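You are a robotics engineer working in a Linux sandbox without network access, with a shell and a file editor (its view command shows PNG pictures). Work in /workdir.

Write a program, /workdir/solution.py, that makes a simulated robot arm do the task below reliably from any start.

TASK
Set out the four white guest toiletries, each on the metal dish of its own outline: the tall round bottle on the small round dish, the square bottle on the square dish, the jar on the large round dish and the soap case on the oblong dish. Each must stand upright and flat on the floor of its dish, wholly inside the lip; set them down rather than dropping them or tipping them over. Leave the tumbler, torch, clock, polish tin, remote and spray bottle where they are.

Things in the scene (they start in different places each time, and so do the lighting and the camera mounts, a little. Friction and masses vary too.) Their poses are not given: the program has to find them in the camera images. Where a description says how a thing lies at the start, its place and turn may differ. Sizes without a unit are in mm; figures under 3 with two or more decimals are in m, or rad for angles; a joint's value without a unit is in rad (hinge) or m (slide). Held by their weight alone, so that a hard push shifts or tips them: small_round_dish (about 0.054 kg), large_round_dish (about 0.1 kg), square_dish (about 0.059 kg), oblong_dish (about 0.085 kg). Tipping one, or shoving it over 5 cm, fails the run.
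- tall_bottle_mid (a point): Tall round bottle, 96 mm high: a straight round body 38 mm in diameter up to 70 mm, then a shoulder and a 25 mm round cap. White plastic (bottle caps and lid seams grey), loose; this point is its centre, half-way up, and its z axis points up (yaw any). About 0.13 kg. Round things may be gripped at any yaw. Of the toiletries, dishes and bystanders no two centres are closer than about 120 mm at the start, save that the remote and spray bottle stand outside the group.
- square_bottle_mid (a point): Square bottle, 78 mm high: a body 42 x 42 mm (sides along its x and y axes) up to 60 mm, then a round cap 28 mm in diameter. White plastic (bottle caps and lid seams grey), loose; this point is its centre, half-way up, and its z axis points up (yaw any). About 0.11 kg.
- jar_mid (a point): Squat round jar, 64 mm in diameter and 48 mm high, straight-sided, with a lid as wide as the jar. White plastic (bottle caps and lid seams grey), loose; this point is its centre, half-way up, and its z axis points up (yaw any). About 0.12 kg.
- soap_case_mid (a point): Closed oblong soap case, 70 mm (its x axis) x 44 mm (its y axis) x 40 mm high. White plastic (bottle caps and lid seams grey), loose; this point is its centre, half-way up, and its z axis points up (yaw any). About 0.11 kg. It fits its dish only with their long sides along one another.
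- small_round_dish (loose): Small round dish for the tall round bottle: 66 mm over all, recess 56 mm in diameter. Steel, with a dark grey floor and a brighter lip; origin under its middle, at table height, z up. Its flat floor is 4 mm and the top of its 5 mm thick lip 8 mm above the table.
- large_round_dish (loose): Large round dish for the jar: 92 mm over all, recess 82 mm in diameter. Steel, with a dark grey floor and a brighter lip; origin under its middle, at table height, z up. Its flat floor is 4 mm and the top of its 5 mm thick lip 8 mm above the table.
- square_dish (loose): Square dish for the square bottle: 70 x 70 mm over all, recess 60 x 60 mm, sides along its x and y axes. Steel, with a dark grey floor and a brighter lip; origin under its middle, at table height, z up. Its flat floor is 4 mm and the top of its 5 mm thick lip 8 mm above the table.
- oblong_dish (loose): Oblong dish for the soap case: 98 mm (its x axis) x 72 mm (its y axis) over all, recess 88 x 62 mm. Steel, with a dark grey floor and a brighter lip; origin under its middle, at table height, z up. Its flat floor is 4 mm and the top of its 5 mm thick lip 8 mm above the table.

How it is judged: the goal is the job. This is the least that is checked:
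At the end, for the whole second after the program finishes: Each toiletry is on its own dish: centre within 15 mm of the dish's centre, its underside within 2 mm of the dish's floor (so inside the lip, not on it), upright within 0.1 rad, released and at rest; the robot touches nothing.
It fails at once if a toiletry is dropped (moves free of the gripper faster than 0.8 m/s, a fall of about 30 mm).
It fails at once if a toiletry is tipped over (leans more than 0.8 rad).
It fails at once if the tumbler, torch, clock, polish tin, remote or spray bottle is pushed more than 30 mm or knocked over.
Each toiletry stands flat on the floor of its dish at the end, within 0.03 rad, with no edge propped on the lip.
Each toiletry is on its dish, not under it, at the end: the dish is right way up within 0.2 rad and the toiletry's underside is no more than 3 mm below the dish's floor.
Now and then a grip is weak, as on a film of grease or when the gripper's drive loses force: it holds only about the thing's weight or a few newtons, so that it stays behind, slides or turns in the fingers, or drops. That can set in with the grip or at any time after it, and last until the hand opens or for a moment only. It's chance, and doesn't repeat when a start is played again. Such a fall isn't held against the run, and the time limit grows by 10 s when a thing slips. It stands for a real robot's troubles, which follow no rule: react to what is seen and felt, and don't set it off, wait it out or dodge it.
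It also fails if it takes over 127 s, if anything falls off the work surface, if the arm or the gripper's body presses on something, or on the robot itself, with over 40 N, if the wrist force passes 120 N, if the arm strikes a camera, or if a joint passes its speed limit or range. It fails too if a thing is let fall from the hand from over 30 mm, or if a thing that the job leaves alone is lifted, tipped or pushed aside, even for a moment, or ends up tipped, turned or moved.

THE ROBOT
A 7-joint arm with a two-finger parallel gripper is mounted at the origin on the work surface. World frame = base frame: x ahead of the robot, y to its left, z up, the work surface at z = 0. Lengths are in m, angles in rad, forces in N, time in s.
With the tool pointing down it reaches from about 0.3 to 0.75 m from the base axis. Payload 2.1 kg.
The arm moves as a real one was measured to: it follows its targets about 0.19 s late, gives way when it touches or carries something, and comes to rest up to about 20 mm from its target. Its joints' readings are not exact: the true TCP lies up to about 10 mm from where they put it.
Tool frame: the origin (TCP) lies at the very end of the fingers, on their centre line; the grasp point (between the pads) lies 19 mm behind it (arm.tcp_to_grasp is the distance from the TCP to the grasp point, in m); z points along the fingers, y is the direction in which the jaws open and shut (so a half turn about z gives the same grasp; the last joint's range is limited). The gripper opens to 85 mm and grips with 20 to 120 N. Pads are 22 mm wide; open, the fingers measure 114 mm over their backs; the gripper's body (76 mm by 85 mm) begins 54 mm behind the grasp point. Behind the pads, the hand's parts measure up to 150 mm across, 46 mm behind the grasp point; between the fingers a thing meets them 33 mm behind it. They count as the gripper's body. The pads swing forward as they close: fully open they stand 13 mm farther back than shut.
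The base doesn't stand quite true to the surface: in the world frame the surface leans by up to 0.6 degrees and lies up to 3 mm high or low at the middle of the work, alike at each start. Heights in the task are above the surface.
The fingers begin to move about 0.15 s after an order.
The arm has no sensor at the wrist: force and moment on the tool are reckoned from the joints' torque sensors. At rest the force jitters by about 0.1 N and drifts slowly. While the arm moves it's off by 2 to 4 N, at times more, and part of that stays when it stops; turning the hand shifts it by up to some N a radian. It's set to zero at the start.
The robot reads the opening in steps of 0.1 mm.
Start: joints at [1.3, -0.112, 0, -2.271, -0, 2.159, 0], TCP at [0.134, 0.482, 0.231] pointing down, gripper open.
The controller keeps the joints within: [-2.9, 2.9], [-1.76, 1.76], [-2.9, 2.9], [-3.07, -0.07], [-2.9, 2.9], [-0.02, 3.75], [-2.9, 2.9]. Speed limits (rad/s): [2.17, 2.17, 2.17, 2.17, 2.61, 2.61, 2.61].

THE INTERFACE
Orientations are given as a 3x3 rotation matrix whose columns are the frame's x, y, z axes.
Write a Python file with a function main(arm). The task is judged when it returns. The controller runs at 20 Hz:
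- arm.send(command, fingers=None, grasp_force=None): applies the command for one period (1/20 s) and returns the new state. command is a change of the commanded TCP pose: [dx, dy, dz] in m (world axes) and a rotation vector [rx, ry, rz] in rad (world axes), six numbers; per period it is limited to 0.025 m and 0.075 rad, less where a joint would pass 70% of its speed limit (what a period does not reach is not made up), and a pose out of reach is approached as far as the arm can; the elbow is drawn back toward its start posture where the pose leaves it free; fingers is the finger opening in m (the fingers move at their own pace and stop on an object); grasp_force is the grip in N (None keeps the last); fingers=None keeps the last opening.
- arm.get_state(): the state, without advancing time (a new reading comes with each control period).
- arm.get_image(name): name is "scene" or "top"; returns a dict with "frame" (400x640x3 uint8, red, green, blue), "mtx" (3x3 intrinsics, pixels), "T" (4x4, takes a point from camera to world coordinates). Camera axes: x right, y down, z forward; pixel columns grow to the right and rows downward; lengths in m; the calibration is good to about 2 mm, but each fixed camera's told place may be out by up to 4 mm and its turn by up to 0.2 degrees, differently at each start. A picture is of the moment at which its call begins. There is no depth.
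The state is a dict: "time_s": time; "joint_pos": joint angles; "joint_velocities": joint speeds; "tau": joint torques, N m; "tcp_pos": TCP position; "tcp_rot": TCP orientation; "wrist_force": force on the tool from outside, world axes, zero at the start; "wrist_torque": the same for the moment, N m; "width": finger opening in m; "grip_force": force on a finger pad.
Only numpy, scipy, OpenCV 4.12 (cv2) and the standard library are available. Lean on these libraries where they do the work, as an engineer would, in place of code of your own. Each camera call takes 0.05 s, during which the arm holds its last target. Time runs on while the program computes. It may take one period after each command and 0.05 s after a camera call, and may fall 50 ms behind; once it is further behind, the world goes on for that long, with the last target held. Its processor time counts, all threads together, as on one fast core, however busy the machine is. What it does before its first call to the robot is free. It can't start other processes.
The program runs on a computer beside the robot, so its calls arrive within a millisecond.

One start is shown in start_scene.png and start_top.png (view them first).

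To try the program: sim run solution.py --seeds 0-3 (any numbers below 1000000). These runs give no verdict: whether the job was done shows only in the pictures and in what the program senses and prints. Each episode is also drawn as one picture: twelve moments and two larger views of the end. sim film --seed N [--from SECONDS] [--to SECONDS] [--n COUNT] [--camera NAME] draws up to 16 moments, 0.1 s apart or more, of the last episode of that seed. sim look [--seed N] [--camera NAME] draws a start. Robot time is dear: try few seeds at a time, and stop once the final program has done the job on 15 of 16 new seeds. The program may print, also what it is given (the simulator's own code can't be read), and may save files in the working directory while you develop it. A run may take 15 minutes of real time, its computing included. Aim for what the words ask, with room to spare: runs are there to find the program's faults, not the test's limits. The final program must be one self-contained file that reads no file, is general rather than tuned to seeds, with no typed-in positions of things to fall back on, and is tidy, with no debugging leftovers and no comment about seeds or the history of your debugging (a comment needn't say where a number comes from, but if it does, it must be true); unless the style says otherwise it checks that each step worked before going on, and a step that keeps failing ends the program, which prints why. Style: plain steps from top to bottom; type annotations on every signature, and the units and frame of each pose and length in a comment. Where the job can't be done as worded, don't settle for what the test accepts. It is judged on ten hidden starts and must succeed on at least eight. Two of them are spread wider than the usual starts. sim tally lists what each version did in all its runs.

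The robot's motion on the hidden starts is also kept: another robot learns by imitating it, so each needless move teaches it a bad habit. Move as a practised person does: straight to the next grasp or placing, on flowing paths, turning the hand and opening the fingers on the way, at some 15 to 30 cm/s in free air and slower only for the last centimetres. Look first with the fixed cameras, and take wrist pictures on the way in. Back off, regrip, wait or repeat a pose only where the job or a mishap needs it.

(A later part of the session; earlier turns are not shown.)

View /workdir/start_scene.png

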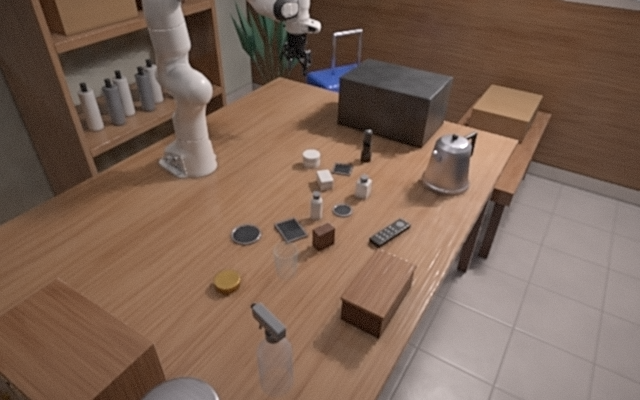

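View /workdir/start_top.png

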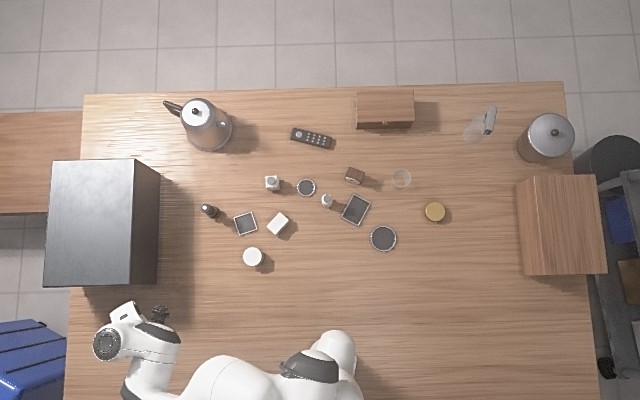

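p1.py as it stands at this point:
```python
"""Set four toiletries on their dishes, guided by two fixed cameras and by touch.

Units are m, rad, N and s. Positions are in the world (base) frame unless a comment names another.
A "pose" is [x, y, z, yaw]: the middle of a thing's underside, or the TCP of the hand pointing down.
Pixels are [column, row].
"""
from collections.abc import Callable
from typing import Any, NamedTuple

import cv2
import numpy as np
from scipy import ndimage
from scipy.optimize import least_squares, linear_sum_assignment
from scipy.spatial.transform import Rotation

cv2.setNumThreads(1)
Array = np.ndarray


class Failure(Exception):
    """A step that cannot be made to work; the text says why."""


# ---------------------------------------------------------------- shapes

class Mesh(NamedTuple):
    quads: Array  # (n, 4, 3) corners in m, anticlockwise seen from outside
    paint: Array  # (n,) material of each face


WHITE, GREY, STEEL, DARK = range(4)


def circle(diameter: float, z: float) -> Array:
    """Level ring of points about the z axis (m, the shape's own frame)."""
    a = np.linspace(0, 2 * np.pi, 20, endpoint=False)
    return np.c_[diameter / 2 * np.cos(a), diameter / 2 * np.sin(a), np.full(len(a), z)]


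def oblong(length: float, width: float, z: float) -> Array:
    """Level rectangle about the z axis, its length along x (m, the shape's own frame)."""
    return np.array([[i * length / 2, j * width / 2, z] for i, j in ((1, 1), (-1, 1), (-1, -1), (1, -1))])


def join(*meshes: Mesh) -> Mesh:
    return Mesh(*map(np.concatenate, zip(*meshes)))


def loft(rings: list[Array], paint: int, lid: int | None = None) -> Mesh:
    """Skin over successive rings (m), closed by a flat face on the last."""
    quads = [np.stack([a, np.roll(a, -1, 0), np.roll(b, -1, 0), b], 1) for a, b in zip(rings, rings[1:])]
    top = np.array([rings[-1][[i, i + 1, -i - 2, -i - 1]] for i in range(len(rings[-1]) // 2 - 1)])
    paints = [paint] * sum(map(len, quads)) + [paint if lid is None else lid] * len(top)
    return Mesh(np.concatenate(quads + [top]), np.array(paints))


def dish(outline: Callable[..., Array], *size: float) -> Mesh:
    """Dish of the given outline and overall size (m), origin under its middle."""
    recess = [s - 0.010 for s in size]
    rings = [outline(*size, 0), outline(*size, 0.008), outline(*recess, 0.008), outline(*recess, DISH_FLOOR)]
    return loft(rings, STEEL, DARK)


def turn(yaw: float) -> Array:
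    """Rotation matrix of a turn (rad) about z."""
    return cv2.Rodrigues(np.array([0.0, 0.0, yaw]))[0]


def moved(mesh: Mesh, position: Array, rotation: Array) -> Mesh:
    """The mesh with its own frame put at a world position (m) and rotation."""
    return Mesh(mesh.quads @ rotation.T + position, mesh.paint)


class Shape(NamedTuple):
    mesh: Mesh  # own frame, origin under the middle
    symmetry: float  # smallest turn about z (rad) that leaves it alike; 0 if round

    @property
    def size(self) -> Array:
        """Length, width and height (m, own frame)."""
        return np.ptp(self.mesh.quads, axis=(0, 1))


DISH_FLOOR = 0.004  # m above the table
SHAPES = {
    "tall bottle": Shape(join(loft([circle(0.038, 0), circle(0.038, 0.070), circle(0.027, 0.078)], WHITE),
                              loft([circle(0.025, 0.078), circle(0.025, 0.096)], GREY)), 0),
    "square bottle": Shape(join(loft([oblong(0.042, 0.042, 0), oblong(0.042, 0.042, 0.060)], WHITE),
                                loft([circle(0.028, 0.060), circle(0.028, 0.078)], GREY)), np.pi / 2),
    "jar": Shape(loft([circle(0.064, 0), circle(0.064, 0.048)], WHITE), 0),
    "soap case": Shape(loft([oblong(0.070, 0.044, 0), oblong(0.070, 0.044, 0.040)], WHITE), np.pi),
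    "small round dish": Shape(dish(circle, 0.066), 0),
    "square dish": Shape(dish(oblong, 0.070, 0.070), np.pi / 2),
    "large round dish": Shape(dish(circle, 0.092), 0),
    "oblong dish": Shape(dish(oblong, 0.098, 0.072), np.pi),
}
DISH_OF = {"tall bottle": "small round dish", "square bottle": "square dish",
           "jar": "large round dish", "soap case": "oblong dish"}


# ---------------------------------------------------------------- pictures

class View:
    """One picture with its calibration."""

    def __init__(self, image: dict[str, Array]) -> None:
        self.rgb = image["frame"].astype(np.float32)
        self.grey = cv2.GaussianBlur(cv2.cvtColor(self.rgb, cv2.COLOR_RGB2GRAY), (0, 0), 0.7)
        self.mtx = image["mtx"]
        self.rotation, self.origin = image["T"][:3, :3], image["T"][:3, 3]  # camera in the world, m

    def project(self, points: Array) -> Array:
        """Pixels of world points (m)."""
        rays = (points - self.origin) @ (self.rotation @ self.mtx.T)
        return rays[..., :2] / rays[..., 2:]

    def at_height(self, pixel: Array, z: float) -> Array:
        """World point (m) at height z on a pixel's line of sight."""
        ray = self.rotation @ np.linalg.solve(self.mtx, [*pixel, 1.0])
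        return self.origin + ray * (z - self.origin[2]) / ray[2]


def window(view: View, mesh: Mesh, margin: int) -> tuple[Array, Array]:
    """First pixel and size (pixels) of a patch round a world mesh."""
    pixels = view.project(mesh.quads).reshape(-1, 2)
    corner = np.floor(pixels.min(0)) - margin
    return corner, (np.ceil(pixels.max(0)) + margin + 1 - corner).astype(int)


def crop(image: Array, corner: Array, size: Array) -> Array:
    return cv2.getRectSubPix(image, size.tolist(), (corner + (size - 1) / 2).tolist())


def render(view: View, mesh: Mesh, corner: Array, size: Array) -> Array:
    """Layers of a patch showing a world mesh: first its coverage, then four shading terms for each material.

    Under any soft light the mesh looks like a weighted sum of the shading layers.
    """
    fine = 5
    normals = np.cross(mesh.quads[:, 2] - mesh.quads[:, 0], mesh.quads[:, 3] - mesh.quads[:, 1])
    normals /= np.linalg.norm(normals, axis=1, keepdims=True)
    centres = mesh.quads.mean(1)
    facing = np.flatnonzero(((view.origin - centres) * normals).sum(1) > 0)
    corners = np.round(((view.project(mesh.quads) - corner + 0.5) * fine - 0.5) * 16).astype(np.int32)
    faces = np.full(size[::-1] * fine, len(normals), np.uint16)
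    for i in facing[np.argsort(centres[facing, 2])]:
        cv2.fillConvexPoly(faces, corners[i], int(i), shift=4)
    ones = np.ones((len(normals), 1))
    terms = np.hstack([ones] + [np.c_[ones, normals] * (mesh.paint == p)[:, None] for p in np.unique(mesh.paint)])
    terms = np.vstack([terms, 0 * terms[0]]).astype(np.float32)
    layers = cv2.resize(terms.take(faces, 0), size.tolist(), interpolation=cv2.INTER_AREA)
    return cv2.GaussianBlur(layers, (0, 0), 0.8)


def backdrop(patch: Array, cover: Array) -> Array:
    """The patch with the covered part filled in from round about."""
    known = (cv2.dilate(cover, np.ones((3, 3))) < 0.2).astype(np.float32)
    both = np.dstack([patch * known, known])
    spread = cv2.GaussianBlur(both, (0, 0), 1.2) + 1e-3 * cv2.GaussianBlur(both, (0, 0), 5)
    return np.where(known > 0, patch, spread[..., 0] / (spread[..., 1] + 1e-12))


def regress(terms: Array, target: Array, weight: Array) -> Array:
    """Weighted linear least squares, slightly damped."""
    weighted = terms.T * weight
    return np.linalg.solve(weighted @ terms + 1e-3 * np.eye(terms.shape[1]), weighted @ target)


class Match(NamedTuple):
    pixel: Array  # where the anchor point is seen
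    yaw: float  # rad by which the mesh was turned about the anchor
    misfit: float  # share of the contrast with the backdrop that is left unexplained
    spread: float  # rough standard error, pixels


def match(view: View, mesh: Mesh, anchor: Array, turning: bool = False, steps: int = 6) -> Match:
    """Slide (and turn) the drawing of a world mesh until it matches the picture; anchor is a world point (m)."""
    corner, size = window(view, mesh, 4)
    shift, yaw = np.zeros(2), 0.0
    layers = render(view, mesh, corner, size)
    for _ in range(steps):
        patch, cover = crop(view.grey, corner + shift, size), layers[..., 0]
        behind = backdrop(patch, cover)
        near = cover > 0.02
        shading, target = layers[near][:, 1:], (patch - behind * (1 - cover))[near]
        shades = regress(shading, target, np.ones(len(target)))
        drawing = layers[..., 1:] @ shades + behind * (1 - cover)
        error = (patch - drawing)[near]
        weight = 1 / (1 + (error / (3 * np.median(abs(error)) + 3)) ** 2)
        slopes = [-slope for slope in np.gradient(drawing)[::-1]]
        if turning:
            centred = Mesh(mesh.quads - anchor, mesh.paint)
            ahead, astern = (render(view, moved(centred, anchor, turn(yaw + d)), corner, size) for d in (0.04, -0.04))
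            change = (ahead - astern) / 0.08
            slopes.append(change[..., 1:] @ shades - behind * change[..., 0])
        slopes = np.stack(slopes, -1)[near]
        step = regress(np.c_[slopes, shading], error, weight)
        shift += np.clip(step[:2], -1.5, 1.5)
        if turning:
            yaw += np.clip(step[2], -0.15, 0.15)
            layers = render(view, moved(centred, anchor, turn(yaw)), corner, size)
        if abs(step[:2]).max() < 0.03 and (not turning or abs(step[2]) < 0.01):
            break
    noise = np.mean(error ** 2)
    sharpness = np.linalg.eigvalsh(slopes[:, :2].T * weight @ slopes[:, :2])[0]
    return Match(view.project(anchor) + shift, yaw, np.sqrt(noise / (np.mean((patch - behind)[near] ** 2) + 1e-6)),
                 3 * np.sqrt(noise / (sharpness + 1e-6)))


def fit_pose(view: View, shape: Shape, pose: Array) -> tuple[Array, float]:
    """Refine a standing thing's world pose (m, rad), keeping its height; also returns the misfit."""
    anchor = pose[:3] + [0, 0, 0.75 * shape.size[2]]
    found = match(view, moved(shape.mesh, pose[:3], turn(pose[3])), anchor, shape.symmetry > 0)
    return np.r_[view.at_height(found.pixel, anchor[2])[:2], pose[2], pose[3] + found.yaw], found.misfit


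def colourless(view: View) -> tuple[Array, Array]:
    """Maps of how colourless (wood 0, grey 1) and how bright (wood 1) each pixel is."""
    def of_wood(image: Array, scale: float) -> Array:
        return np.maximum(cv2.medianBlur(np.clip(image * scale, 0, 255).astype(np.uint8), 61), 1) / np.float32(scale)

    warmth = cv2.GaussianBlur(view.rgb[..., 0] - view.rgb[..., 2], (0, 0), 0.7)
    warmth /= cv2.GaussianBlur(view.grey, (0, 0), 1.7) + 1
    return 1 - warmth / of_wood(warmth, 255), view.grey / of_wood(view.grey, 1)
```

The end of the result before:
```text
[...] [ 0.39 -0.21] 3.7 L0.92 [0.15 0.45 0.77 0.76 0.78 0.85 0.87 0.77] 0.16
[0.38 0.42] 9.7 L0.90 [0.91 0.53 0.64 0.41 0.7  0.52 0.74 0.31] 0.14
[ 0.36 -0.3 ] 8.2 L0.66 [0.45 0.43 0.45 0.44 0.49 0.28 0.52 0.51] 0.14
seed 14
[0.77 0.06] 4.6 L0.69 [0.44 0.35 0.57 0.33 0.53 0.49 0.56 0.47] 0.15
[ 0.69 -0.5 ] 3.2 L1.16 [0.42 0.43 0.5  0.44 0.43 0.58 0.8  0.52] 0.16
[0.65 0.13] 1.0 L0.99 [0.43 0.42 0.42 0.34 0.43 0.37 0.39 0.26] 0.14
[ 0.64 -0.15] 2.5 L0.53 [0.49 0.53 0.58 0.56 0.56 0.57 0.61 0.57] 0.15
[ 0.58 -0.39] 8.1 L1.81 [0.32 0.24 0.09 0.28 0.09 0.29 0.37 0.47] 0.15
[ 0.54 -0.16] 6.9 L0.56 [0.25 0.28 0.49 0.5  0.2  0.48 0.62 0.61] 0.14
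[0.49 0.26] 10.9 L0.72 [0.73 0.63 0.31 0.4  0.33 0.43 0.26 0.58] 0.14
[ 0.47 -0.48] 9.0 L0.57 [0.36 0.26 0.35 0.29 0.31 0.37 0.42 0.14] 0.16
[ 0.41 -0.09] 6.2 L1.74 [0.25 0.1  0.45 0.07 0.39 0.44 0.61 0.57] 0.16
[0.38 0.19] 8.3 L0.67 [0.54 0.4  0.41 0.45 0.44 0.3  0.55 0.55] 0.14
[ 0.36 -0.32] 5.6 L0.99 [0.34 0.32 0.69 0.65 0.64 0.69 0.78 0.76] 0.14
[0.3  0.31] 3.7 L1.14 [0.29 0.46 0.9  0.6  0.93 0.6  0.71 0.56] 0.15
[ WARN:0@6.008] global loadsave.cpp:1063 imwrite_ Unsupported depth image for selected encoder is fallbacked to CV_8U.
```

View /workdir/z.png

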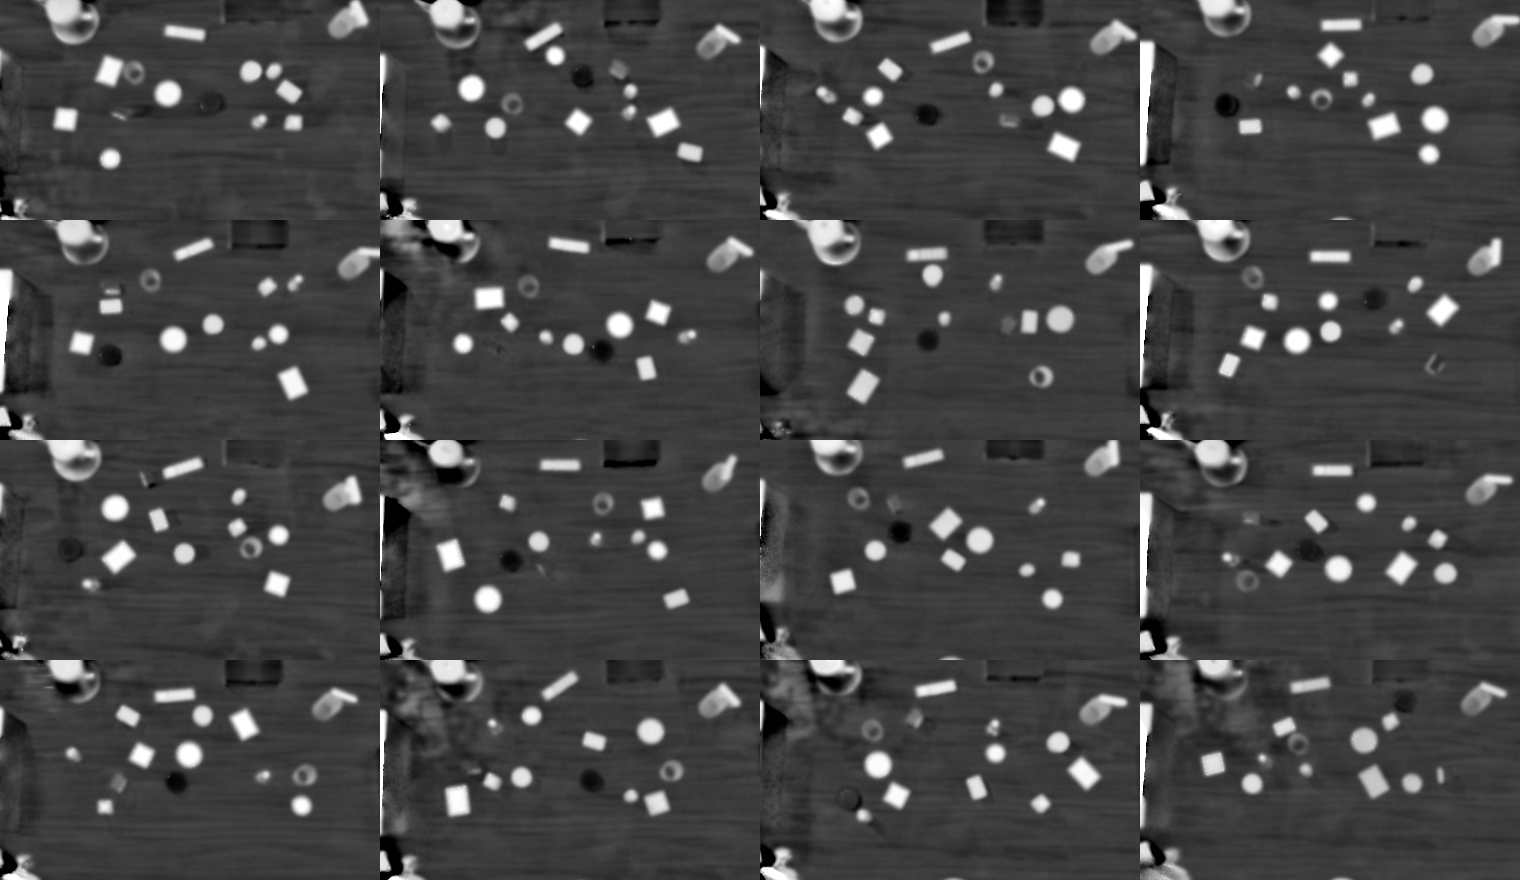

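```bash
cd /workdir; cat > t2.py <<'E'
from p1 import *
import pickle
# elevation drawings from the scene camera, in the vertical plane through a thing; grid 20 mm
items=[(0,(388,222),0),(4,(424,164),0),(14,(364,167),0),(6,(411,256),.08),(13,(423,211),.08),(15,(434,215),.04),(2,(379,220),.04),(0,(423,222),.05),(11,(427,198),.05),(11,(399,183),.05),(11,(435,233),.04),(0,(340,203),.02)]
A=[];B=[]
for s,px,z in items:
    d=pickle.load(open(f'data/s{s}.pkl','rb')); v=View(d['top'][0]); w=View(d['scene'][0])
    p=v.at_height(px,z); p[2]=0; u=np.cross(p-w.origin,[0,0,1]); u/=np.linalg.norm(u)
    a,b=np.meshgrid(np.arange(-140,140)*.0005,np.arange(340,-80,-1)*.0005)
    m=w.project(p+a[...,None]*u+b[...,None]*[0,0,1]).astype(np.float32)
    im=cv2.remap(np.mean([x['frame'] for x in d['scene']],0),m,None,cv2.INTER_CUBIC)*1.3; im[20::40,::4]=255; im[::4,20::40]=255; im[340]=(255,0,0)
    a,b=np.meshgrid(np.arange(-140,140)*.0005,np.arange(-140,140)*.0005)
    m=v.project(p+[0,0,.06]-a[...,None]*[0,1,0]-b[...,None]*[1,0,0]).astype(np.float32)
    i2=cv2.remap(np.mean([x['frame'] for x in d['top']],0),m,None,cv2.INTER_CUBIC); i2[20::40,::4]=0; i2[::4,20::40]=0
    A.append(np.vstack([im,i2]))
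cv2.imwrite('z.png',np.clip(np.vstack([np.hstack(A[:6]),np.hstack(A[6:])]),0,255).astype(np.uint8)[...,::-1])
E
python3 t2.py
```

View /workdir/z.png

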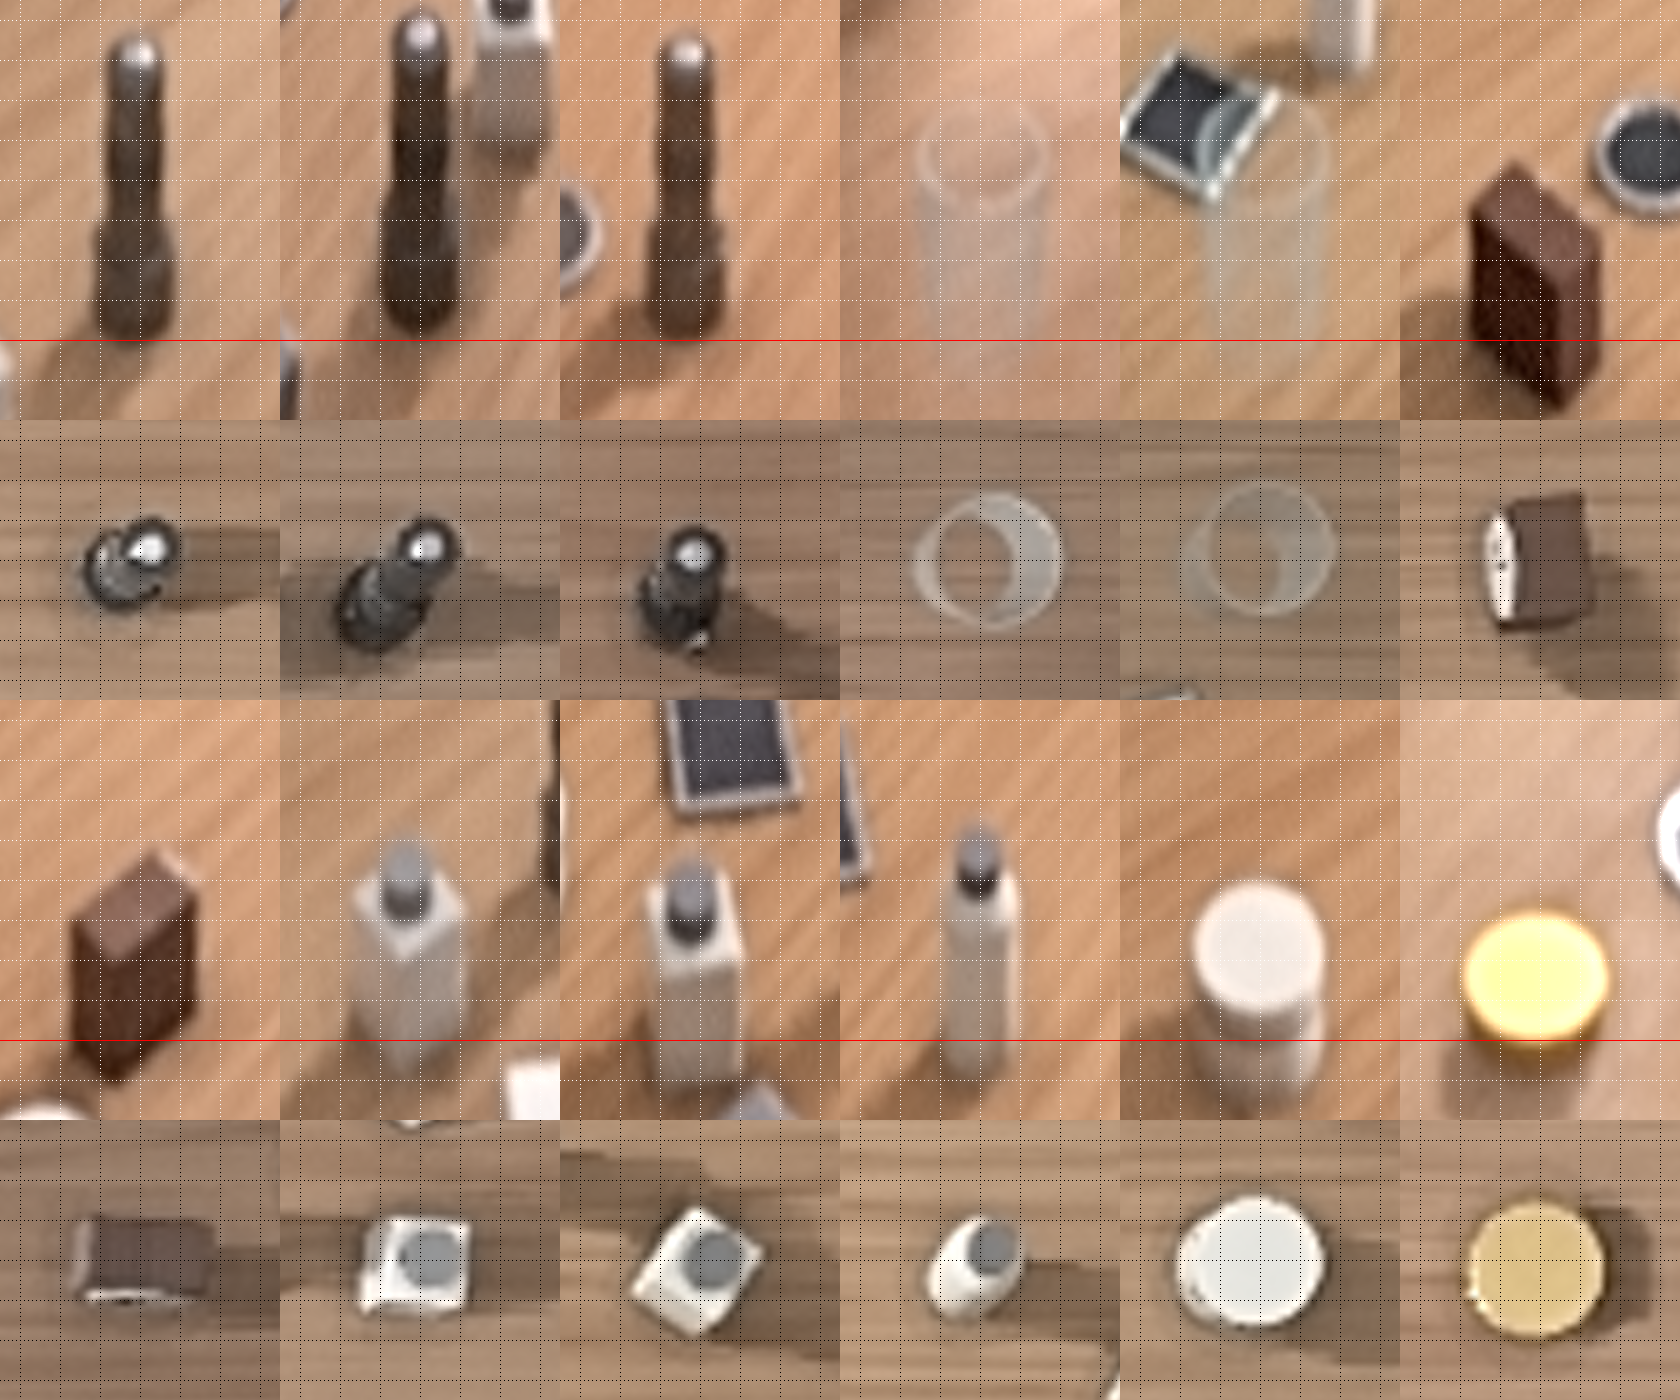

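```bash
cd /workdir; cat > p2.py <<'E'


# ---------------------------------------------------------------- finding things

BRIGHTNESS = {WHITE: 1.55, GREY: 1.05, STEEL: 1.35, DARK: 0.65}  # seen from above, as a multiple of the wood's


def likeness(view: View, maps: tuple[Array, Array], shape: Shape, pose: Array) -> float:
    """How far (0 is best) the colour and brightness near a world pose (m, rad) are from the shape's usual look."""
    mesh = moved(shape.mesh, pose[:3], turn(pose[3]))
    corner, size = window(view, mesh, 4)
    layers = render(view, mesh, corner, size)
    cover = layers[..., 0]
    soft = cv2.GaussianBlur(cover, (0, 0), 1.6)
    bright = layers[..., 1::4] @ np.float32([BRIGHTNESS[p] for p in np.unique(mesh.paint)]) + 1 - cover
    plain, light = (crop(image, corner - 2, size + 4) for image in maps)
    outline = 1 - cv2.matchTemplate(plain, soft, cv2.TM_CCOEFF_NORMED)
    tone = cv2.matchTemplate(light, bright, cv2.TM_SQDIFF, mask=cover.copy()) / (cover ** 2).sum()
    return float((3 * outline + tone).min())


def find_things(top: View, shapes: dict[str, Shape]) -> dict[str, tuple[Array, float]]:
    """World pose (m, rad) on the table and mismatch of each shape, from the overhead picture."""
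    maps = colourless(top)
    depth = cv2.GaussianBlur(cv2.distanceTransform(np.uint8(maps[0] > 0.4), cv2.DIST_L2, 5), (0, 0), 2.5)
    peaks = np.argwhere((depth == ndimage.maximum_filter(depth, 11)) & (depth > 1) & (depth < 14))[:, ::-1]
    spots = [(pixel, top.at_height(pixel, 0)) for pixel in peaks]
    peaks = [pixel for pixel, spot in spots if spot[0] > 0.15 and 0.25 < np.hypot(*spot[:2]) < 0.85]
    if len(peaks) < len(shapes):
        raise Failure("too few things are visible within reach")
    costs, poses = np.zeros((len(shapes), len(peaks))), np.zeros((len(shapes), len(peaks), 4))
    for i, shape in enumerate(shapes.values()):
        for j, pixel in enumerate(peaks):
            xy = top.at_height(pixel, 0.6 * shape.size[2])[:2]
            guesses = [np.r_[xy, table_height(xy), yaw] for yaw in np.arange(0, shape.symmetry or 0.1, np.pi / 7.9)]
            scores = [likeness(top, maps, shape, guess) for guess in guesses]
            costs[i, j], poses[i, j] = min(scores) + 1, guesses[np.argmin(scores)]
        for j in np.argsort(costs[i])[:3]:
            poses[i, j], misfit = fit_pose(top, shape, poses[i, j])
            costs[i, j] = likeness(top, maps, shape, poses[i, j]) + misfit
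    find_things.costs=costs #DBG
    return {name: (poses[i, j], costs[i, j]) for name, i, j in zip(shapes, *linear_sum_assignment(costs))}
E
cat > t3.py <<'E'
import pickle,time,sys
src=open('p1.py').read()+open('p2.py').read()
src=src.replace("cv2.GaussianBlur(layers, (0, 0), 0.8)","cv2.GaussianBlur(layers, (0, 0), BL)").replace("COLOR_RGB2GRAY), (0, 0), 0.7","COLOR_RGB2GRAY), (0, 0), PB")
exec(src); BL=.8;PB=.7
def table_height(xy): return 0
np.set_printoptions(precision=2,suppress=True,linewidth=200)
D=[pickle.load(open(f'data/s{s}.pkl','rb')) for s in range(16)];F=[]
for s,d in enumerate(D):
    t=time.process_time(); f=find_things(View(d['top'][0]),SHAPES); c=np.sort(find_things.costs,1); F.append(f)
    print(s,c[:,0],c[:,1],round(time.process_time()-t,2))
P=np.array([[p for p,_ in f.values()] for f in F]).reshape(-1,4); print(P.min(0),P.max(0),np.hypot(*P.T[:2]).min(),np.hypot(*P.T[:2]).max())
for cam,opts in (('top',[(.7,.8),(.7,.6),(.7,.45),(.9,.8),(.9,.65),(1.1,.8),(1.1,.95)]),('scene',[(.3,.8),(.5,.8),(.5,1.),(.7,.8),(.7,1.),(.7,1.2)])):
  for PB,BL in opts:
    print(cam,PB,BL,np.median([[fit_pose(View(d[cam][0]),SHAPES[n],f[n][0])[1] for n in f] for d,f in zip(D,F)],0))
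E
OPENBLAS_NUM_THREADS=1 python3 t3.py
```

```text
0 [0.33 0.36 0.13 0.27 0.34 0.43 0.26 0.24] [0.59 0.69 0.88 0.64 0.88 0.65 0.67 0.72] 0.48
1 [0.46 0.63 0.13 0.15 0.49 0.3  0.51 0.25] [0.76 0.65 0.72 0.61 0.74 0.68 0.71 0.81] 0.52
2 [0.25 0.6  0.25 0.17 0.3  0.27 0.32 0.26] [0.76 0.7  0.65 0.77 0.7  0.76 0.77 0.9 ] 0.46
3 [0.49 0.43 0.14 0.12 0.26 0.25 0.25 0.21] [0.54 0.66 0.7  0.65 0.55 0.64 0.68 0.73] 0.53
4 [0.29 0.39 0.12 0.17 0.38 0.34 0.21 0.26] [0.51 0.67 0.89 0.64 0.71 0.59 0.76 0.69] 0.49
5 [0.54 0.46 0.17 0.17 0.37 0.27 0.22 0.23] [0.58 0.93 0.9  0.68 0.78 0.58 0.79 0.69] 0.44
6 [0.27 0.55 0.19 0.16 0.33 0.34 0.22 0.25] [0.64 0.66 0.81 0.7  0.84 0.78 0.75 0.86] 0.48
7 [0.18 0.6  0.13 0.22 0.25 0.22 0.22 0.22] [0.71 0.72 0.93 0.62 0.63 0.59 0.7  0.72] 0.54
8 [0.17 0.39 0.13 0.13 0.33 0.24 0.24 0.22] [0.55 0.55 0.7  0.63 0.88 0.69 0.84 0.79] 0.51
9 [0.37 0.5  0.13 0.12 0.37 0.23 0.26 0.5 ] [0.76 0.58 0.74 0.67 0.64 0.64 0.77 0.76] 0.46
10 [0.23 0.31 0.12 0.18 0.29 0.36 0.26 0.21] [0.59 0.65 0.9  0.61 1.07 0.64 0.71 0.82] 0.49
11 [0.27 0.3  0.14 0.14 0.24 0.37 0.21 0.2 ] [0.6  0.64 0.7  0.6  0.78 0.65 0.76 0.77] 0.64
12 [0.79 0.5  0.18 0.19 0.27 0.24 0.21 0.2 ] [0.87 0.62 0.72 0.57 0.7  0.59 0.74 0.72] 0.51
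13 [0.21 0.55 0.12 0.14 0.33 0.31 0.25 0.39] [0.65 0.71 0.91 0.66 0.79 0.66 0.74 0.81] 0.47
14 [0.59 0.37 0.21 0.16 0.25 0.3  0.29 0.18] [0.6  0.77 0.94 0.68 0.72 0.72 0.79 0.9 ] 0.5
15 [0.69 0.54 0.11 0.33 0.25 0.32 0.22 0.18] [0.72 0.63 0.96 0.63 0.98 0.69 0.81 0.73] 0.51
[ 0.29 -0.48  0.   -0.14] [0.69 0.47 0.   2.82] 0.41713496597332717 0.7206729736461143
top 0.7 0.8 [0.18 0.35 0.1  0.1  0.29 0.28 0.23 0.21]
top 0.7 0.6 [0.18 0.36 0.07 0.08 0.26 0.25 0.2  0.19]
top 0.7 0.45 [0.21 0.38 0.08 0.1  0.26 0.22 0.2  0.16]
top 0.9 0.8 [0.16 0.32 0.07 0.07 0.24 0.22 0.17 0.16]
top 0.9 0.65 [0.17 0.33 0.06 0.08 0.23 0.21 0.17 0.14]
top 1.1 0.8 [0.15 0.31 0.05 0.06 0.19 0.18 0.14 0.11]
top 1.1 0.95 [0.14 0.3  0.05 0.06 0.2  0.19 0.15 0.13]
scene 0.3 0.8 [0.39 0.37 0.15 0.15 0.26 0.21 0.23 0.21]
scene 0.5 0.8 [0.38 0.37 0.15 0.15 0.25 0.2  0.22 0.19]
scene 0.5 1.0 [0.37 0.35 0.15 0.15 0.23 0.19 0.21 0.19]
scene 0.7 0.8 [0.37 0.37 0.14 0.14 0.23 0.19 0.21 0.17]
scene 0.7 1.0 [0.33 0.35 0.14 0.14 0.23 0.17 0.2  0.17]
scene 0.7 1.2 [0.35 0.34 0.15 0.15 0.22 0.17 0.19 0.17]
```

```bash
cd /workdir; python3 - <<'E'
s=open('p1.py').read()
s=s.replace('''    def __init__(self, image: dict[str, Array]) -> None:
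''','''    def __init__(self, camera: str, image: dict[str, Array]) -> None:
        self.camera = camera
        smoothing, self.blur = (1.0, 0.75) if camera == "top" else (0.7, 1.05)  # pixels: applied, and resulting
''').replace("COLOR_RGB2GRAY), (0, 0), 0.7","COLOR_RGB2GRAY), (0, 0), smoothing").replace("cv2.GaussianBlur(layers, (0, 0), 0.8)","cv2.GaussianBlur(layers, (0, 0), view.blur)")
s=s.replace("    noise = np.mean(error ** 2)\n","    match.dbg=(patch,drawing) #DBG\n    noise = np.mean(error ** 2)\n")
open('p1.py','w').write(s)
s=open('p2.py').read()
s=s.replace('''    soft = cv2.GaussianBlur(cover, (0, 0), 1.6)
    bright = layers[..., 1::4] @ np.float32([BRIGHTNESS[p] for p in np.unique(mesh.paint)]) + 1 - cover
''','''    lit = 0.65 * layers[..., 1::4] + 0.35 * layers[..., 4::4]  # sides are dimmer, and tinted by the wood
    soft = cv2.GaussianBlur(lit.sum(-1), (0, 0), 1.6)
    bright = lit @ np.float32([BRIGHTNESS[p] for p in np.unique(mesh.paint)]) + 1 - cover
''')
open('p2.py','w').write(s)
E
cat > t3.py <<'E'
import pickle,time,sys
exec(open('p1.py').read()+open('p2.py').read())
def table_height(xy): return 0
np.set_printoptions(precision=2,suppress=True,linewidth=200)
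D=[pickle.load(open(f'data/s{s}.pkl','rb')) for s in range(16)];F=[];T=[]
for s,d in enumerate(D):
    v=View('top',d['top'][0]); f=find_things(v,SHAPES); c=np.sort(find_things.costs,1); F.append(f)
    print(s,c[:,0],c[:,1]); r=[]
    for n in list(f)[:2]:
        fit_pose(v,SHAPES[n],f[n][0]); r+=[cv2.resize(a,(112,112),interpolation=cv2.INTER_CUBIC) for a in (cv2.getRectSubPix(v.rgb.mean(2),(24,24),tuple(v.project(f[n][0][:3]+[0,0,.04]))),*match.dbg,128+3*np.subtract(*match.dbg))]
    T.append(np.vstack(r))
cv2.imwrite('z.png',np.hstack(T).clip(0,255).astype(np.uint8))
pickle.dump(F,open('data/F.pkl','wb'))
E
OPENBLAS_NUM_THREADS=1 python3 t3.py
```

View /workdir/z.png

```text
0 [0.35 0.35 0.13 0.28 0.3  0.39 0.2  0.18] [0.64 1.04 0.75 0.54 0.78 0.58 0.61 0.69]
1 [0.28 0.57 0.09 0.12 0.45 0.19 0.48 0.17] [0.6  0.71 0.71 0.59 0.64 0.64 0.65 0.72]
2 [0.29 0.6  0.24 0.13 0.25 0.24 0.27 0.17] [0.78 0.64 0.64 0.66 0.6  0.67 0.69 0.75]
3 [0.37 0.37 0.14 0.11 0.2  0.19 0.18 0.14] [0.52 0.37 0.67 0.5  0.47 0.58 0.61 0.68]
4 [0.31 0.4  0.1  0.16 0.31 0.29 0.16 0.14] [0.55 0.73 0.78 0.63 0.61 0.52 0.68 0.64]
5 [0.41 0.35 0.12 0.16 0.29 0.2  0.18 0.21] [0.53 0.72 0.79 0.66 0.66 0.55 0.68 0.65]
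6 [0.24 0.48 0.16 0.14 0.25 0.25 0.17 0.2 ] [0.61 0.58 0.76 0.69 0.72 0.69 0.68 0.79]
7 [0.23 0.51 0.12 0.17 0.2  0.17 0.17 0.16] [0.62 0.7  0.83 0.6  0.53 0.53 0.65 0.68]
8 [0.28 0.41 0.1  0.12 0.25 0.16 0.19 0.14] [0.65 0.61 0.69 0.61 0.75 0.6  0.74 0.71]
9 [0.33 0.43 0.1  0.1  0.3  0.16 0.19 0.46] [0.57 0.63 0.73 0.64 0.55 0.54 0.68 0.69]
10 [0.22 0.38 0.1  0.14 0.21 0.36 0.18 0.17] [0.72 0.62 0.83 0.63 0.98 0.58 0.64 0.73]
11 [0.26 0.29 0.11 0.12 0.18 0.22 0.18 0.14] [0.63 0.71 0.67 0.56 0.66 0.59 0.69 0.71]
12 [0.64 0.57 0.11 0.15 0.19 0.18 0.15 0.14] [0.71 0.71 0.65 0.58 0.6  0.52 0.66 0.67]
13 [0.23 0.39 0.08 0.13 0.3  0.24 0.16 0.39] [0.52 0.66 0.81 0.65 0.69 0.59 0.64 0.71]
14 [0.37 0.39 0.2  0.14 0.18 0.22 0.21 0.12] [0.65 0.74 0.87 0.61 0.61 0.63 0.7  0.82]
15 [0.51 0.56 0.08 0.27 0.2  0.28 0.17 0.12] [0.63 0.6  0.82 0.63 0.89 0.61 0.76 0.67]
```

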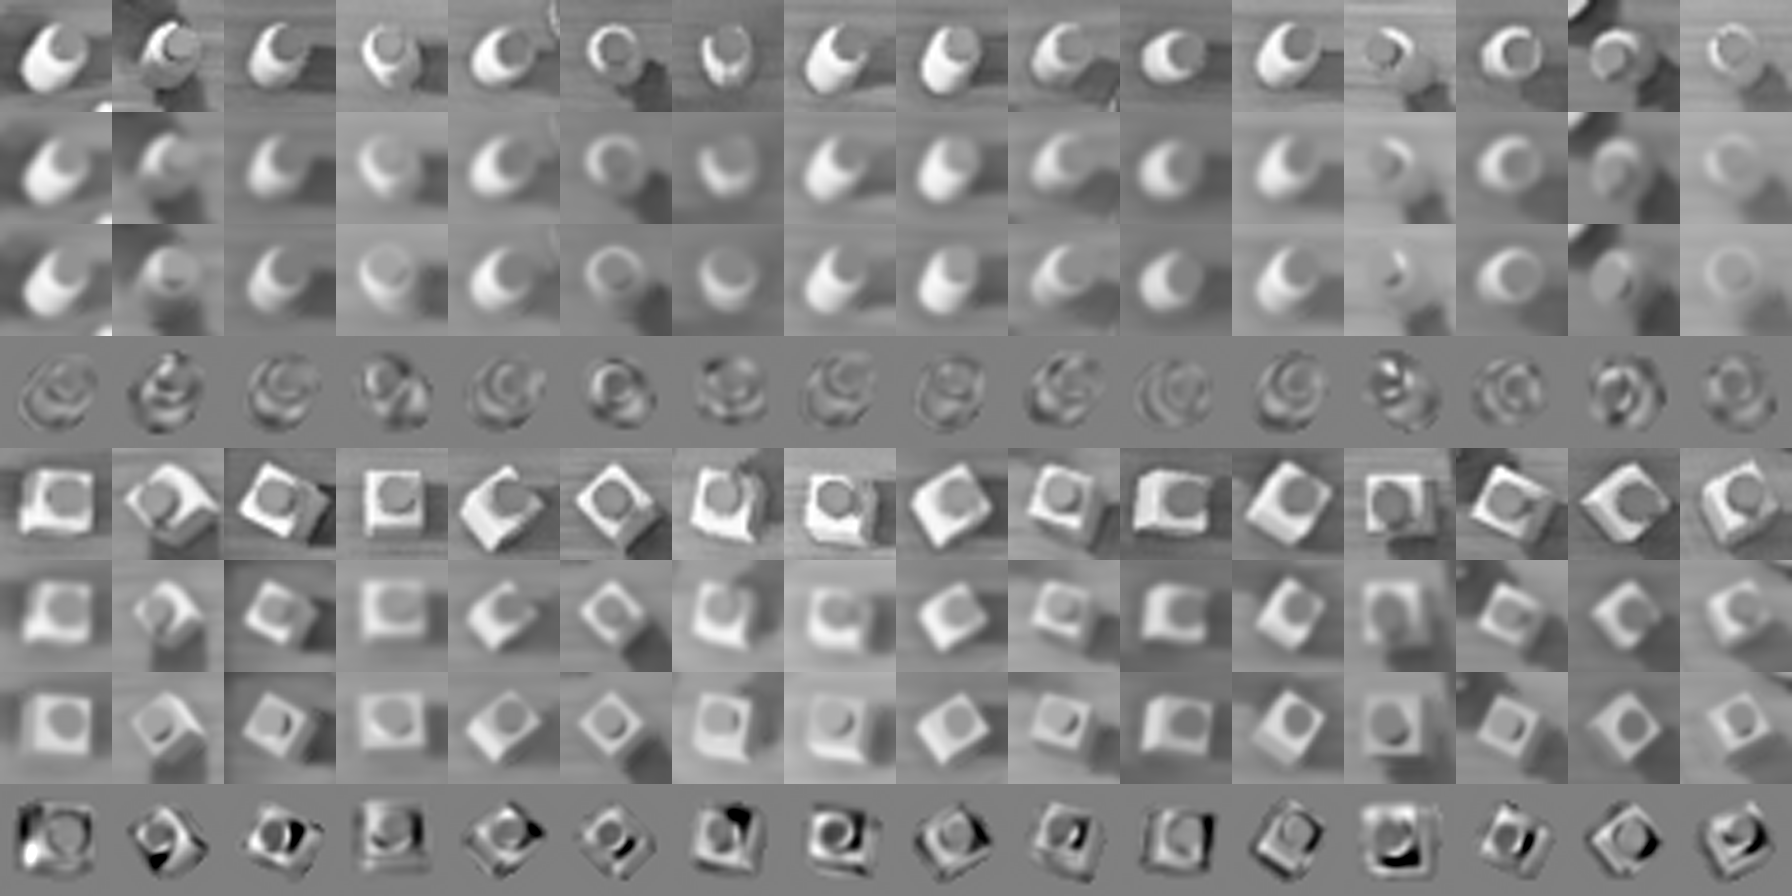

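```bash
cd /workdir; python3 - <<'E'
s=open('p1.py').read()
s=s.replace('''def regress(terms: Array, target: Array, weight: Array) -> Array:
    """Weighted linear least squares, slightly damped."""''','''def regress(terms: Array, target: Array, weight: Array, damping: Array) -> Array:
    """Weighted linear least squares, each coefficient damped toward zero."""''').replace("1e-3 * np.eye(terms.shape[1])","np.diag(damping + 1e-4)")
s=s.replace("np.ones(len(target)))","weight, damping)").replace("error, weight)\n","error, weight, np.r_[np.zeros(2 + turning), damping])\n")
s=s.replace("        shades = regress(shading, target, weight, damping)","        shades = regress(shading, target, np.ones(len(target)), damping)")
s=s.replace("shading], error, weight,","shading], target, weight,")
s=s.replace("    for _ in range(steps):\n","    damping = np.tile(DAMP, layers.shape[2] // 4)\n    for _ in range(steps):\n")
open('p1.py','w').write(s)
s=open('p2.py').read()
s=s.replace('''    peaks = np.argwhere((depth == ndimage.maximum_filter(depth, 11)) & (depth > 1) & (depth < 14))[:, ::-1]
''','''    summits = (depth == ndimage.maximum_filter(depth, 11)) & (depth > 0.8) & (depth < 14)
    peaks = cv2.connectedComponentsWithStats(np.uint8(summits))[3][1:]
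''')
open('p2.py','w').write(s)
E
cat > t4.py <<'E'
import pickle,time,sys
exec(open('p1.py').read()+open('p2.py').read())
np.set_printoptions(precision=2,suppress=True,linewidth=200)
D=[pickle.load(open(f'data/s{s}.pkl','rb')) for s in range(16)];F=pickle.load(open('data/F.pkl','rb'))
def ev():
    R=[];Z=[];Y=[];S=[];M=[]
    for d,f in zip(D,F):
        v=View('top',d['top'][0]);w=View('scene',d['scene'][0]);A=[];U=[];y=[];sp=[];mm=[]
        for n,(p,_) in f.items():
            sh=SHAPES[n]; p,mf=fit_pose(v,sh,p); a=p[:3]+[0,0,.75*sh.size[2]]; m=match(w,moved(sh.mesh,p[:3],turn(p[3])),a,sh.symmetry>0,10); A.append(a);U.append(m.pixel);y.append(m.yaw);sp.append(m.spread);mm.append(mf)
            if 'dish' in n:
                x=least_squares(lambda x:np.r_[v.project(x)-v.project(a),w.project(x)-m.pixel],a).x; Z.append(x-[0,0,a[2]])
        A=np.array(A);U=np.array(U);c=np.array([.5,0,0])
        r=least_squares(lambda x:np.r_[(w.project(A+x[:3]+np.cross(x[3:],A-c))-U).ravel()/.2,x/.005],np.zeros(6),loss='cauchy',x_scale=.005)
        R.append(r.fun[:16].reshape(8,2)*.2);Y.append(y);S.append(sp);M.append(mm)
    R=np.array(R);E=np.linalg.norm(R,axis=2);print(DAMP,'med',np.median(E,0),'90%',np.percentile(E,90,0),'yaw',np.percentile(np.abs(Y),85,0)[1::2],np.mean(M,0)[:2])
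    return R,np.array(Z),np.array(S)
for DAMP in ([0,0,0,0],[0,.1,.1,.03],[0,.5,.5,.1],[0,2,2,.5],[0,.3,.3,.3]): R,Z,S=ev()
print(np.median(R,0).T); print(np.c_[np.linalg.norm(R,axis=2),S])
r=least_squares(lambda x:x[0]+x[1]*(Z[:,0]-.5)+x[2]*Z[:,1]-Z[:,2],np.zeros(3),loss='soft_l1',f_scale=.005);print(r.x*1e3,np.median(r.fun.reshape(16,4),1)*1e3)
Zc=(Z.reshape(16,4,3)-Z.reshape(16,4,3).mean(1,keepdims=True)).reshape(-1,3)
print(least_squares(lambda x:Zc[:,:2]@x-Zc[:,2],np.zeros(2),loss='cauchy',f_scale=.001).x*1e3)
for z,dd in ((.074,.027),(.078,.02),(.08,.025),(.082,.022),(.076,.032)):
    SHAPES["tall bottle"]=Shape(join(loft([circle(0.038, 0), circle(0.038, 0.070), circle(dd, z)], WHITE),loft([circle(0.025, z), circle(0.025, 0.096)], GREY)), 0);print(z,dd,end=' ');ev()
E
OPENBLAS_NUM_THREADS=1 python3 t4.py
```

```text
[0, 0, 0, 0] med [0.92 0.28 0.17 0.36 0.11 0.23 0.23 0.25] 90% [2.86 1.03 0.73 0.6  0.64 1.19 0.79 0.61] yaw [0.09 0.02 0.03 0.03] [0.21 0.36]
[0, 0.1, 0.1, 0.03] med [1.02 0.27 0.19 0.34 0.11 0.24 0.2  0.2 ] 90% [1.77 0.96 0.71 0.7  0.53 1.04 0.85 0.63] yaw [0.09 0.02 0.03 0.03] [0.21 0.36]
[0, 0.5, 0.5, 0.1] med [0.99 0.24 0.17 0.41 0.12 0.22 0.13 0.21] 90% [2.67 1.29 0.68 0.6  0.45 1.03 0.57 0.61] yaw [0.1  0.02 0.03 0.03] [0.21 0.36]
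[0, 2, 2, 0.5] med [0.85 0.16 0.15 0.38 0.12 0.23 0.18 0.16] 90% [3.25 1.25 0.77 0.6  0.59 1.11 0.69 0.67] yaw [0.15 0.02 0.03 0.03] [0.24 0.38]
[0, 0.3, 0.3, 0.3] med [0.97 0.2  0.15 0.4  0.13 0.14 0.16 0.17] 90% [2.74 0.78 0.81 0.76 0.66 0.89 0.76 0.67] yaw [0.1  0.01 0.03 0.03] [0.21 0.36]
[[-0.08  0.04 -0.05 -0.15 -0.02  0.07  0.05 -0.03]
 [ 0.37  0.01 -0.   -0.17 -0.    0.   -0.05  0.04]]
[[4.03 0.04 0.14 0.08 0.03 0.74 0.06 0.72 0.31 0.14 0.11 0.1  0.26 0.39 0.11 0.13]
 [0.31 0.52 0.05 0.89 0.44 0.17 0.68 0.1  0.28 0.13 0.13 0.12 0.27 0.11 0.24 0.14]
 [1.05 0.07 0.08 0.09 0.05 0.32 0.08 0.02 0.21 0.14 0.1  0.15 0.24 0.13 0.14 0.07]
 [0.42 0.67 0.11 0.38 0.11 0.07 0.14 0.48 0.2  0.13 0.09 0.11 0.19 0.14 0.09 0.11]
 [1.33 2.96 0.46 0.47 0.2  0.08 0.71 0.18 0.17 0.36 0.12 0.11 0.13 0.25 0.16 0.14]
 [0.45 0.14 0.05 0.63 0.13 0.12 0.19 0.53 0.18 0.16 0.09 0.13 0.19 0.1  0.19 0.22]
 [0.54 0.2  0.12 0.6  0.55 0.15 0.05 0.14 0.14 0.13 0.09 0.08 0.17 0.28 0.08 0.1 ]
 [3.81 0.41 0.84 1.25 0.77 0.58 1.1  0.08 0.31 0.13 0.1  0.11 0.11 0.2  0.29 0.31]
 [1.05 0.18 0.48 0.64 0.17 0.12 0.06 0.06 0.15 0.12 0.1  0.12 0.12 0.09 0.14 0.14]
 [1.5  0.31 0.14 0.05 1.03 1.62 0.13 0.18 0.34 0.16 0.14 0.13 0.13 0.09 0.19 0.15]
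 [1.22 0.9  0.61 0.35 0.22 0.07 0.46 0.16 0.17 0.13 0.24 0.11 0.24 0.25 0.16 0.13]
 [1.66 0.11 0.17 0.28 0.03 0.61 0.11 0.19 0.19 0.14 0.1  0.12 0.13 0.15 0.14 0.09]
 [0.75 0.1  0.04 0.4  0.05 0.12 0.42 0.63 0.11 0.21 0.11 0.12 0.17 0.15 0.14 0.08]
 [0.88 0.2  0.48 0.4  0.11 1.04 0.19 0.04 0.14 0.24 0.13 0.1  0.15 0.3  0.13 0.34]
 [0.34 0.31 2.37 0.36 0.12 0.13 0.08 0.77 0.19 0.16 0.51 0.15 0.12 0.14 0.11 0.09]
 [0.3  0.05 0.78 0.42 0.06 0.03 0.81 0.14 0.16 0.2  0.1  0.1  0.14 0.09 0.26 0.07]]
[ 1.11 -1.92 -3.37] [-7.51  7.61 -5.13 -0.52 -2.54  1.04  0.47 -3.23  6.62 -6.8   0.99  2.44  7.38 -0.68 -1.25  2.4 ]
[ 3.34 -5.5 ]
0.074 0.027 [0, 0.3, 0.3, 0.3] med [1.46 0.2  0.15 0.39 0.12 0.16 0.17 0.17] 90% [3.   1.24 0.69 0.59 0.53 1.1  0.63 0.67] yaw [0.1  0.01 0.03 0.03] [0.23 0.36]
0.078 0.02 [0, 0.3, 0.3, 0.3] med [1.03 0.2  0.16 0.41 0.13 0.14 0.16 0.17] 90% [2.76 0.79 0.81 0.63 0.72 0.87 0.75 0.67] yaw [0.1  0.01 0.03 0.03] [0.22 0.36]
0.08 0.025 [0, 0.3, 0.3, 0.3] med [0.71 0.2  0.16 0.41 0.14 0.14 0.16 0.17] 90% [1.74 0.78 0.78 0.77 0.58 0.84 0.76 0.68] yaw [0.1  0.01 0.03 0.03] [0.21 0.36]
0.082 0.022 [0, 0.3, 0.3, 0.3] med [0.49 0.21 0.14 0.41 0.16 0.14 0.14 0.17] 90% [1.67 0.76 0.75 0.79 0.55 0.83 0.77 0.66] yaw [0.1  0.01 0.03 0.03] [0.21 0.36]
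0.076 0.032 [0, 0.3, 0.3, 0.3] med [1.24 0.19 0.15 0.38 0.12 0.14 0.16 0.17] 90% [2.75 1.22 0.7  0.6  0.51 1.17 0.65 0.68] yaw [0.1  0.01 0.03 0.03] [0.25 0.36]
```

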